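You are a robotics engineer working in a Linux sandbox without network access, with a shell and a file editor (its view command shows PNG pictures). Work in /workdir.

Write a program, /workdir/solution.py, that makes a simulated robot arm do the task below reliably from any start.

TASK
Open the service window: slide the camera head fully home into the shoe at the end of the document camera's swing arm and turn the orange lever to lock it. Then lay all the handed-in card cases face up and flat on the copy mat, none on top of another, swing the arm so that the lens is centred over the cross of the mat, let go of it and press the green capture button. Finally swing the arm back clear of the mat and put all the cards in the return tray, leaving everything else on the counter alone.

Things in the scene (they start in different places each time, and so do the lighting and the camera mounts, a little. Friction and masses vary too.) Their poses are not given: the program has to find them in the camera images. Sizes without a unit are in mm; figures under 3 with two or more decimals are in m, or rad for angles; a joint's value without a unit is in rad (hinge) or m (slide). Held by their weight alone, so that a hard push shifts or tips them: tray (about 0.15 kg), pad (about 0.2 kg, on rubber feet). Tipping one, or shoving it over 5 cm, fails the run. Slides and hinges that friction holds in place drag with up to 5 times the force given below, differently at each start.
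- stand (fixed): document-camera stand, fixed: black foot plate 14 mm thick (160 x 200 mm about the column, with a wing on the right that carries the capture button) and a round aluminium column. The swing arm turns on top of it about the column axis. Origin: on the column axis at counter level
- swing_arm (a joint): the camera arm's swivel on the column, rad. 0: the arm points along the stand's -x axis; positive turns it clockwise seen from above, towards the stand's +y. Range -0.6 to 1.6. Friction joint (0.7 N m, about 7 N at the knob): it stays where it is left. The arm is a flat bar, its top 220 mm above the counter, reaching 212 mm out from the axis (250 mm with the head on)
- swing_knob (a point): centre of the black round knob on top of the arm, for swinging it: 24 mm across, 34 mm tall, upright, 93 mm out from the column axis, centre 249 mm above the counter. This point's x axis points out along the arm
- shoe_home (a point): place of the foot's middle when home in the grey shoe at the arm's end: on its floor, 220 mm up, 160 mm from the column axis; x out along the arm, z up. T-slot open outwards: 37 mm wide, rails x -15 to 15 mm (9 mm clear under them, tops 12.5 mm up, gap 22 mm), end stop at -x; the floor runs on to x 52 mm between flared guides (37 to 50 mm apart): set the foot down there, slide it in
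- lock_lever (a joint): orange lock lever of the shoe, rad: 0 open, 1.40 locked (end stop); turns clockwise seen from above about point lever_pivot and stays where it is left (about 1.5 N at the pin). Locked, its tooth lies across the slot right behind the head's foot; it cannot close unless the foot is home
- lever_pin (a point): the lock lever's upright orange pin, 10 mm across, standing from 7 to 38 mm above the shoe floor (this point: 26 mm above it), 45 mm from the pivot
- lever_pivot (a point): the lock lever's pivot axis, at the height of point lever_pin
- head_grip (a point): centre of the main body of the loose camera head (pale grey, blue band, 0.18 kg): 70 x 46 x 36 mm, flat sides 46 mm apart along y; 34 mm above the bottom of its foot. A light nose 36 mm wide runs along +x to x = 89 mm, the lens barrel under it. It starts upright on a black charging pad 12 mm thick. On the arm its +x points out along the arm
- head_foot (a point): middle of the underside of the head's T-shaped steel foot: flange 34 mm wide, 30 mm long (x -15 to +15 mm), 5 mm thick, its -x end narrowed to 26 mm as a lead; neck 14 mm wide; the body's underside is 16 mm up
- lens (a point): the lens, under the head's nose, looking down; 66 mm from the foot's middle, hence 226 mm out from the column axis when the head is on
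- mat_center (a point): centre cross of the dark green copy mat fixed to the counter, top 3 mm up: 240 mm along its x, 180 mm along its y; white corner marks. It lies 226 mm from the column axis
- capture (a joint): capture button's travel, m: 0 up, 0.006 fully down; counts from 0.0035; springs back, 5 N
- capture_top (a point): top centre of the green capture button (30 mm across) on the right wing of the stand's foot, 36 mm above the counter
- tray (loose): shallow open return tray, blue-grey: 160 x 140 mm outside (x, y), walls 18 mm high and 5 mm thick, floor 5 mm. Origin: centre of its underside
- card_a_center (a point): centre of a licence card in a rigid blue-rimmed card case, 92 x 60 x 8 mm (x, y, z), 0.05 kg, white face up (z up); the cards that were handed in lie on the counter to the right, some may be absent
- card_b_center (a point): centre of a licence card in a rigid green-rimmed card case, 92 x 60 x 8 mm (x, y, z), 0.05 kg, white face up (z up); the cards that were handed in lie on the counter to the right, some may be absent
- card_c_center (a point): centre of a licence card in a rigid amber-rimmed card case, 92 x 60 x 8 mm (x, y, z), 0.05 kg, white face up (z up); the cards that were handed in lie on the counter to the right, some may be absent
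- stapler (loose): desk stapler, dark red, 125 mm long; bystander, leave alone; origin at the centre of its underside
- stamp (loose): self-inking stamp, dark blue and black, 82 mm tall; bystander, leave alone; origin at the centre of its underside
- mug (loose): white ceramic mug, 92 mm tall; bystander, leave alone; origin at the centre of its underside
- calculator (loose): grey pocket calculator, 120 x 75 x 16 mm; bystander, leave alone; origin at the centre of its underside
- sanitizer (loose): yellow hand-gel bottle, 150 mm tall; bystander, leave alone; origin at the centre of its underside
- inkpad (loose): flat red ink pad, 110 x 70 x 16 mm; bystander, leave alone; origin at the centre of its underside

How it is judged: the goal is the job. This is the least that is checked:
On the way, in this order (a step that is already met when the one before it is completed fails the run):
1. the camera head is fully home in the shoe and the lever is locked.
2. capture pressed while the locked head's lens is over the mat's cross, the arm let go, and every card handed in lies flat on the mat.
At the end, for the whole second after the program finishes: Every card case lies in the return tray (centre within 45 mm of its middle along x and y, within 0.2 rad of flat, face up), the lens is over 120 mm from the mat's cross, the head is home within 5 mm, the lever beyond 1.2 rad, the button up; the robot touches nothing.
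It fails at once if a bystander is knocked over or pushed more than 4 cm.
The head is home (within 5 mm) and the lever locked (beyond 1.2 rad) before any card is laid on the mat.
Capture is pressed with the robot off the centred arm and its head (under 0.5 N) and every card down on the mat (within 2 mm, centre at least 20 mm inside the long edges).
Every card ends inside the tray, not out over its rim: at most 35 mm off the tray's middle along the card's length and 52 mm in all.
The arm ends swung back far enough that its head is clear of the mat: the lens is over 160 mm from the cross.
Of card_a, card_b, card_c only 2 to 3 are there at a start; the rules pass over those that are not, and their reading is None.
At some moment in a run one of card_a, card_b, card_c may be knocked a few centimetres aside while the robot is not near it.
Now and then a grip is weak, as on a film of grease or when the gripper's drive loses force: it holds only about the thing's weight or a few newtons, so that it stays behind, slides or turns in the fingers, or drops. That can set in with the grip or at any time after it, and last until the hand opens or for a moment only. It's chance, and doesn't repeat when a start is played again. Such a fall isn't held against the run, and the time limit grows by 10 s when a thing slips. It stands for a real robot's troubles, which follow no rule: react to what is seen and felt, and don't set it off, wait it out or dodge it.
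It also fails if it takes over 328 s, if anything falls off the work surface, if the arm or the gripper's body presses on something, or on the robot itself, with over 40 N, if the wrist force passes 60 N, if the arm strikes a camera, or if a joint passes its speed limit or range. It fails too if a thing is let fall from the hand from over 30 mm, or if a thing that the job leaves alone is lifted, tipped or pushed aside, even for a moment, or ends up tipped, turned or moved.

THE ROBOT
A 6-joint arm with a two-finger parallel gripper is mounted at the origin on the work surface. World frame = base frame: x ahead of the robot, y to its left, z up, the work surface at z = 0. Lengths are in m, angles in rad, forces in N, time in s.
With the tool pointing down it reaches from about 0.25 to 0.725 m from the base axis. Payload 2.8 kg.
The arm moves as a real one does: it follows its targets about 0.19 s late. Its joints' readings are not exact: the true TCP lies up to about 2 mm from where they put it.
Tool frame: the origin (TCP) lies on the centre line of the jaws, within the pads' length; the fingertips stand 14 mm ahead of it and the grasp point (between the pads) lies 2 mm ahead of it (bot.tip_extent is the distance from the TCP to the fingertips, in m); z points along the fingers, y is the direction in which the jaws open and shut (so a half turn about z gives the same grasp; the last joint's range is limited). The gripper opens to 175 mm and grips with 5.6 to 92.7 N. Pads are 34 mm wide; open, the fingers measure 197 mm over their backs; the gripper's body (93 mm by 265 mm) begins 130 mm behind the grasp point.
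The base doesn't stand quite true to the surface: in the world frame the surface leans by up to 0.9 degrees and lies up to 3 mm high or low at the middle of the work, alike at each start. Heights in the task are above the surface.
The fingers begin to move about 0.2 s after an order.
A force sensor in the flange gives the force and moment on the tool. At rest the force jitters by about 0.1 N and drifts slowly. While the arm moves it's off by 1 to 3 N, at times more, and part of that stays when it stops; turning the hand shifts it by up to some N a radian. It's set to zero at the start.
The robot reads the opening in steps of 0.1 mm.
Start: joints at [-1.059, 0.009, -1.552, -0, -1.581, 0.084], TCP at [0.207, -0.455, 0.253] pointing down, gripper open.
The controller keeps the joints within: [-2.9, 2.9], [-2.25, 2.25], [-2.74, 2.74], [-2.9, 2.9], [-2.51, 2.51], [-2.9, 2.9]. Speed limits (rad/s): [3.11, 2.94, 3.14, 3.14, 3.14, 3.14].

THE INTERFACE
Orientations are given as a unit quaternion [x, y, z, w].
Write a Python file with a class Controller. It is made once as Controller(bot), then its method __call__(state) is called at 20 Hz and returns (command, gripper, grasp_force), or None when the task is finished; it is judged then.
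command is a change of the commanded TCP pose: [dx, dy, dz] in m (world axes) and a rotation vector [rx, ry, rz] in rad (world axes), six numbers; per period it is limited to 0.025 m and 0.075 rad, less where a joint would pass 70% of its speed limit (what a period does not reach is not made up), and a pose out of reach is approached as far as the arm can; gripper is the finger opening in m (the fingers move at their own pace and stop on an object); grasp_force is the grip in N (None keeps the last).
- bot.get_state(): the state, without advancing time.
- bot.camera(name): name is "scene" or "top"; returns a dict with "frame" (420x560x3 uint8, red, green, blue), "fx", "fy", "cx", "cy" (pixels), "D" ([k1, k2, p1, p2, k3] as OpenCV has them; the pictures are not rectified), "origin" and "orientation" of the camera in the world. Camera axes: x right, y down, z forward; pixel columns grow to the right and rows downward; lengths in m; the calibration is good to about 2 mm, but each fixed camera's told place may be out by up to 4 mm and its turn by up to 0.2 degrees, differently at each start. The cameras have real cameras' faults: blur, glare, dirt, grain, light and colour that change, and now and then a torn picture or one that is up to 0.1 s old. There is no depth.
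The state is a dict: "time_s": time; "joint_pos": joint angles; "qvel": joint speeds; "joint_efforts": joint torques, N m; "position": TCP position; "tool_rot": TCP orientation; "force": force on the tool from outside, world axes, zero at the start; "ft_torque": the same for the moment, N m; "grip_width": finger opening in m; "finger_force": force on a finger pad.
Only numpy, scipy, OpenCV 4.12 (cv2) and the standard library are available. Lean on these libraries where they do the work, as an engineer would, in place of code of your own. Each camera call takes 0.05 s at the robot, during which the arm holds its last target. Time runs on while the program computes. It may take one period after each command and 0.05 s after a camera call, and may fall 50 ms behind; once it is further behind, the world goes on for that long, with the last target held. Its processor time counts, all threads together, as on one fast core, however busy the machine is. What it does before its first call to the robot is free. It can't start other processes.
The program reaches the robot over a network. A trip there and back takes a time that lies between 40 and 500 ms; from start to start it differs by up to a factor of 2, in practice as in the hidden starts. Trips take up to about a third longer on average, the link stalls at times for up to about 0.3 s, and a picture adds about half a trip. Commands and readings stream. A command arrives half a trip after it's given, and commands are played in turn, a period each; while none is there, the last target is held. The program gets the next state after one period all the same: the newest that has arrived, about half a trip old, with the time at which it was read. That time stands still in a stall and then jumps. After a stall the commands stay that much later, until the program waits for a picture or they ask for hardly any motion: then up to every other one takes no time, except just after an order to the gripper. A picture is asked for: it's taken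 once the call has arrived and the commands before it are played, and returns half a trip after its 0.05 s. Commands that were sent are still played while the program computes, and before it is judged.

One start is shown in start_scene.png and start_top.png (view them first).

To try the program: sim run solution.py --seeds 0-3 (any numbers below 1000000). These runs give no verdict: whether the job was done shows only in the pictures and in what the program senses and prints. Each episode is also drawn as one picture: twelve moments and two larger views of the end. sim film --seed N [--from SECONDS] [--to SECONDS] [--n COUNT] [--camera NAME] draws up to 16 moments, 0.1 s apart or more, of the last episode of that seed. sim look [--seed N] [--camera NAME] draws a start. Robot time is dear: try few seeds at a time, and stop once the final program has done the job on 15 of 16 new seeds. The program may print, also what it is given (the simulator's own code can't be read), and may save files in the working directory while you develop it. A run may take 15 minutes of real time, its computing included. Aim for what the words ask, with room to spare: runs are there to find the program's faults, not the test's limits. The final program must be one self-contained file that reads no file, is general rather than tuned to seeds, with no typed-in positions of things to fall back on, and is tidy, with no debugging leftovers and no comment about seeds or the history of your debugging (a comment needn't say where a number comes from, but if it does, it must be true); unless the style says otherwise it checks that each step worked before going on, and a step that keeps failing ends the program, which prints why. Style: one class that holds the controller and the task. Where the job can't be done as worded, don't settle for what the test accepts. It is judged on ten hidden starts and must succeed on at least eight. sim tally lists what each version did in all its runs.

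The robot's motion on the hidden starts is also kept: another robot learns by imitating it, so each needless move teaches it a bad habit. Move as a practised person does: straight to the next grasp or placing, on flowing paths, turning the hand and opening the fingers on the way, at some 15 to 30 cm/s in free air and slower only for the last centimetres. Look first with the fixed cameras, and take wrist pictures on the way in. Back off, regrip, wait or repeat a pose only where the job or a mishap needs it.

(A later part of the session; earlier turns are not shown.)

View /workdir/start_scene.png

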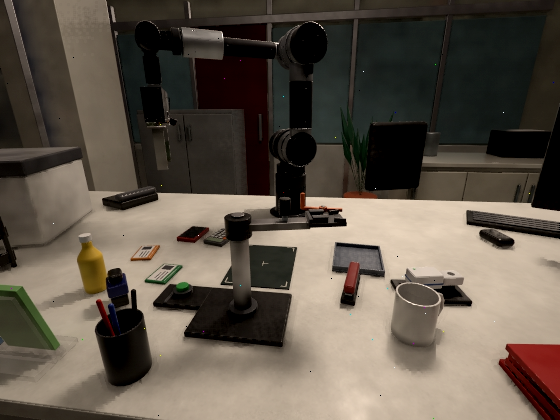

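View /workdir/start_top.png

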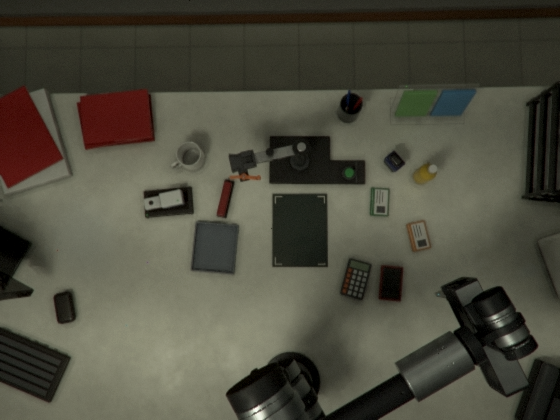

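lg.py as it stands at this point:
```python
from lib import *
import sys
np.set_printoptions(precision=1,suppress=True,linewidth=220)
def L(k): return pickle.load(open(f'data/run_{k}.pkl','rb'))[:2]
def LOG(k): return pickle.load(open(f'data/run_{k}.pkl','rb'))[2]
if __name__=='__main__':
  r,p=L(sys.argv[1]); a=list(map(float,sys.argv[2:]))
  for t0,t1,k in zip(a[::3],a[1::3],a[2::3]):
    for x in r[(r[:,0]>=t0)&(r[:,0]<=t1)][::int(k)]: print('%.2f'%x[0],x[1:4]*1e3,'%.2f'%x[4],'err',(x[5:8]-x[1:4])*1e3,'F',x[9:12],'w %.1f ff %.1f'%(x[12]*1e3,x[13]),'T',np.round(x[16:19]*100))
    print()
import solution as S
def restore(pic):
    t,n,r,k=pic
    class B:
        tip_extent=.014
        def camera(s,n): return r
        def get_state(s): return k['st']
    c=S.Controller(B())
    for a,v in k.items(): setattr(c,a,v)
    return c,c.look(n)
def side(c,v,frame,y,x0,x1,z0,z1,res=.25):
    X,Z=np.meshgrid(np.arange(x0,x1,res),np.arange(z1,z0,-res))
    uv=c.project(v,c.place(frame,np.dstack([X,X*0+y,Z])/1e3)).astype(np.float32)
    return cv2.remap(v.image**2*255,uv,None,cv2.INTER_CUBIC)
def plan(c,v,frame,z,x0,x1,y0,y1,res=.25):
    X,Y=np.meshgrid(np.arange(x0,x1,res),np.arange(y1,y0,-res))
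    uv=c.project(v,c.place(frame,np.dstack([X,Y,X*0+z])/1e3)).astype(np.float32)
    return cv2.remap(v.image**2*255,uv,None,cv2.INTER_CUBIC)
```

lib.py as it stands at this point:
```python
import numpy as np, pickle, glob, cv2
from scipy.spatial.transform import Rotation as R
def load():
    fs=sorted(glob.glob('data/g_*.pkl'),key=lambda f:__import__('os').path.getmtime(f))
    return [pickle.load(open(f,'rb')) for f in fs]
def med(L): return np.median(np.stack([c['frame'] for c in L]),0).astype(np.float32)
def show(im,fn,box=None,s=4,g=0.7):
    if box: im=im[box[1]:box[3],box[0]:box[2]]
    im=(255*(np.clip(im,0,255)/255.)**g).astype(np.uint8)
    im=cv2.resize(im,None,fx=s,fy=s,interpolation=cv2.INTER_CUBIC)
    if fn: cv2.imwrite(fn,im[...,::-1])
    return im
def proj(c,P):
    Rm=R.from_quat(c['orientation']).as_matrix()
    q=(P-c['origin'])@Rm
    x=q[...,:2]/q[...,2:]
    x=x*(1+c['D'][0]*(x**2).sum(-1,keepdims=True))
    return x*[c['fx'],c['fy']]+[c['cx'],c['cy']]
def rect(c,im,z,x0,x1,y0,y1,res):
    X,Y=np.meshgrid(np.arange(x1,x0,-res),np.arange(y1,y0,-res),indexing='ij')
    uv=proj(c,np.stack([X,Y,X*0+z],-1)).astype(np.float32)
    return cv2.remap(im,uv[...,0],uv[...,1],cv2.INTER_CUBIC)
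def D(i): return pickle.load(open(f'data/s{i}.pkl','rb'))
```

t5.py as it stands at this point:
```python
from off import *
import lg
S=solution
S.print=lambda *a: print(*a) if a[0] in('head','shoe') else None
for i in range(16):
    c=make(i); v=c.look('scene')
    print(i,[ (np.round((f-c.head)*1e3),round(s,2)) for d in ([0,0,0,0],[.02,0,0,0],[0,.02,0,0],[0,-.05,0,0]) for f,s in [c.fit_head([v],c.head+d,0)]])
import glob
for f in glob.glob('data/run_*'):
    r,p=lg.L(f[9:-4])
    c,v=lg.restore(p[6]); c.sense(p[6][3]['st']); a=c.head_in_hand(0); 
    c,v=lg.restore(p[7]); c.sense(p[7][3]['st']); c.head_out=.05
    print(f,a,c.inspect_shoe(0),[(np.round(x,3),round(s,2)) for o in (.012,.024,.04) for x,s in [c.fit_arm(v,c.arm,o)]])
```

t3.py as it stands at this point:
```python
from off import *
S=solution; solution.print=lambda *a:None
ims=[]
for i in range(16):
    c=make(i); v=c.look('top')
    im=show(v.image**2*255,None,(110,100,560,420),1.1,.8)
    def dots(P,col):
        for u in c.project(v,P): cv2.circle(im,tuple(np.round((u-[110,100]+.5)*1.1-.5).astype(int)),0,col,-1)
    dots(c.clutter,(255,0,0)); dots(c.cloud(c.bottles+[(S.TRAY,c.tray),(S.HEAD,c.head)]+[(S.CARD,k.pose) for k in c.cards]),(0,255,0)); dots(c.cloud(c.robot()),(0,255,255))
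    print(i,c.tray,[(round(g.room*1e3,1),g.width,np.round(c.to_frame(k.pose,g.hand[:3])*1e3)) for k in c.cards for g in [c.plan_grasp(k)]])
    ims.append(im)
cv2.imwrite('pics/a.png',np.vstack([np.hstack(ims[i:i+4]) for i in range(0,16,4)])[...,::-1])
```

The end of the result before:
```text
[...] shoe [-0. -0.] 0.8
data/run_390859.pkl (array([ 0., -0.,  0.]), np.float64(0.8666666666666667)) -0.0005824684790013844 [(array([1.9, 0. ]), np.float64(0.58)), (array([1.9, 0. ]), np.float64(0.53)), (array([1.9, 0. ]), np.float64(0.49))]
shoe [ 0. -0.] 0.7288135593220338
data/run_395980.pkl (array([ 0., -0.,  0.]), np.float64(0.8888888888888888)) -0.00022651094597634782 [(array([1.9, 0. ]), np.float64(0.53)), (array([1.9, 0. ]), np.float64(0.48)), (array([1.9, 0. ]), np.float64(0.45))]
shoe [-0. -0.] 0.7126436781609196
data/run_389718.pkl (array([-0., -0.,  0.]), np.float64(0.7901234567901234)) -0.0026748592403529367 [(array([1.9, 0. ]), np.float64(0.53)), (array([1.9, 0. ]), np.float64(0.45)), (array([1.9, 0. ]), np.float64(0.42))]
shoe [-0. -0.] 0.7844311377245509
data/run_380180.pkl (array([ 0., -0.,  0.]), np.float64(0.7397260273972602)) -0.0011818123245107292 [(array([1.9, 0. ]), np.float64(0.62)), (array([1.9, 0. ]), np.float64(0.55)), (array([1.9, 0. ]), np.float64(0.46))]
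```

```bash
cd /workdir; cat > t6.py <<'E'
import lg,glob,cv2,numpy as np
from lib import show
S=lg.S
ims=[]
for f in sorted(glob.glob('data/run_*')):
    r,p=lg.L(f[9:-4])
    c,v=lg.restore(p[7]); c.sense(p[7][3]['st']); c.head_out=.05
    x,s=c.fit_arm(v,c.arm,0)
    B=[(S.ARM,c.on_arm(np.zeros(3),x[0])),(S.BANDED_HEAD,c.on_arm(S.SHOE+[x[1],0,0],x[0]))]
    e=c.edge_points(v,B,c.robot()+[(S.STAND,c.stand)]); c.match_edges(v,B,e,1.5,None)
    u=c.project(v,c.posed(B,e.owner,e.points)); o=(u.mean(0)-[75,45]).astype(int)
    im=show(v.image**2*255,None,(*o,*(o+[150,90])),6)
    for a,b,w in zip(u,e.pixel,e.weight): cv2.circle(im,tuple(np.round((a-o+.5)*6-.5).astype(int)),2,(0,255,0) if w>.2 and np.linalg.norm(a-b)<.8 else (255,0,0),-1)
    ims.append(im)
cv2.imwrite('pics/a.png',np.vstack([np.hstack(ims[i:i+2]) for i in range(0,6,2)])[...,::-1])
E
python3 t6.py
```

View /workdir/pics/a.png

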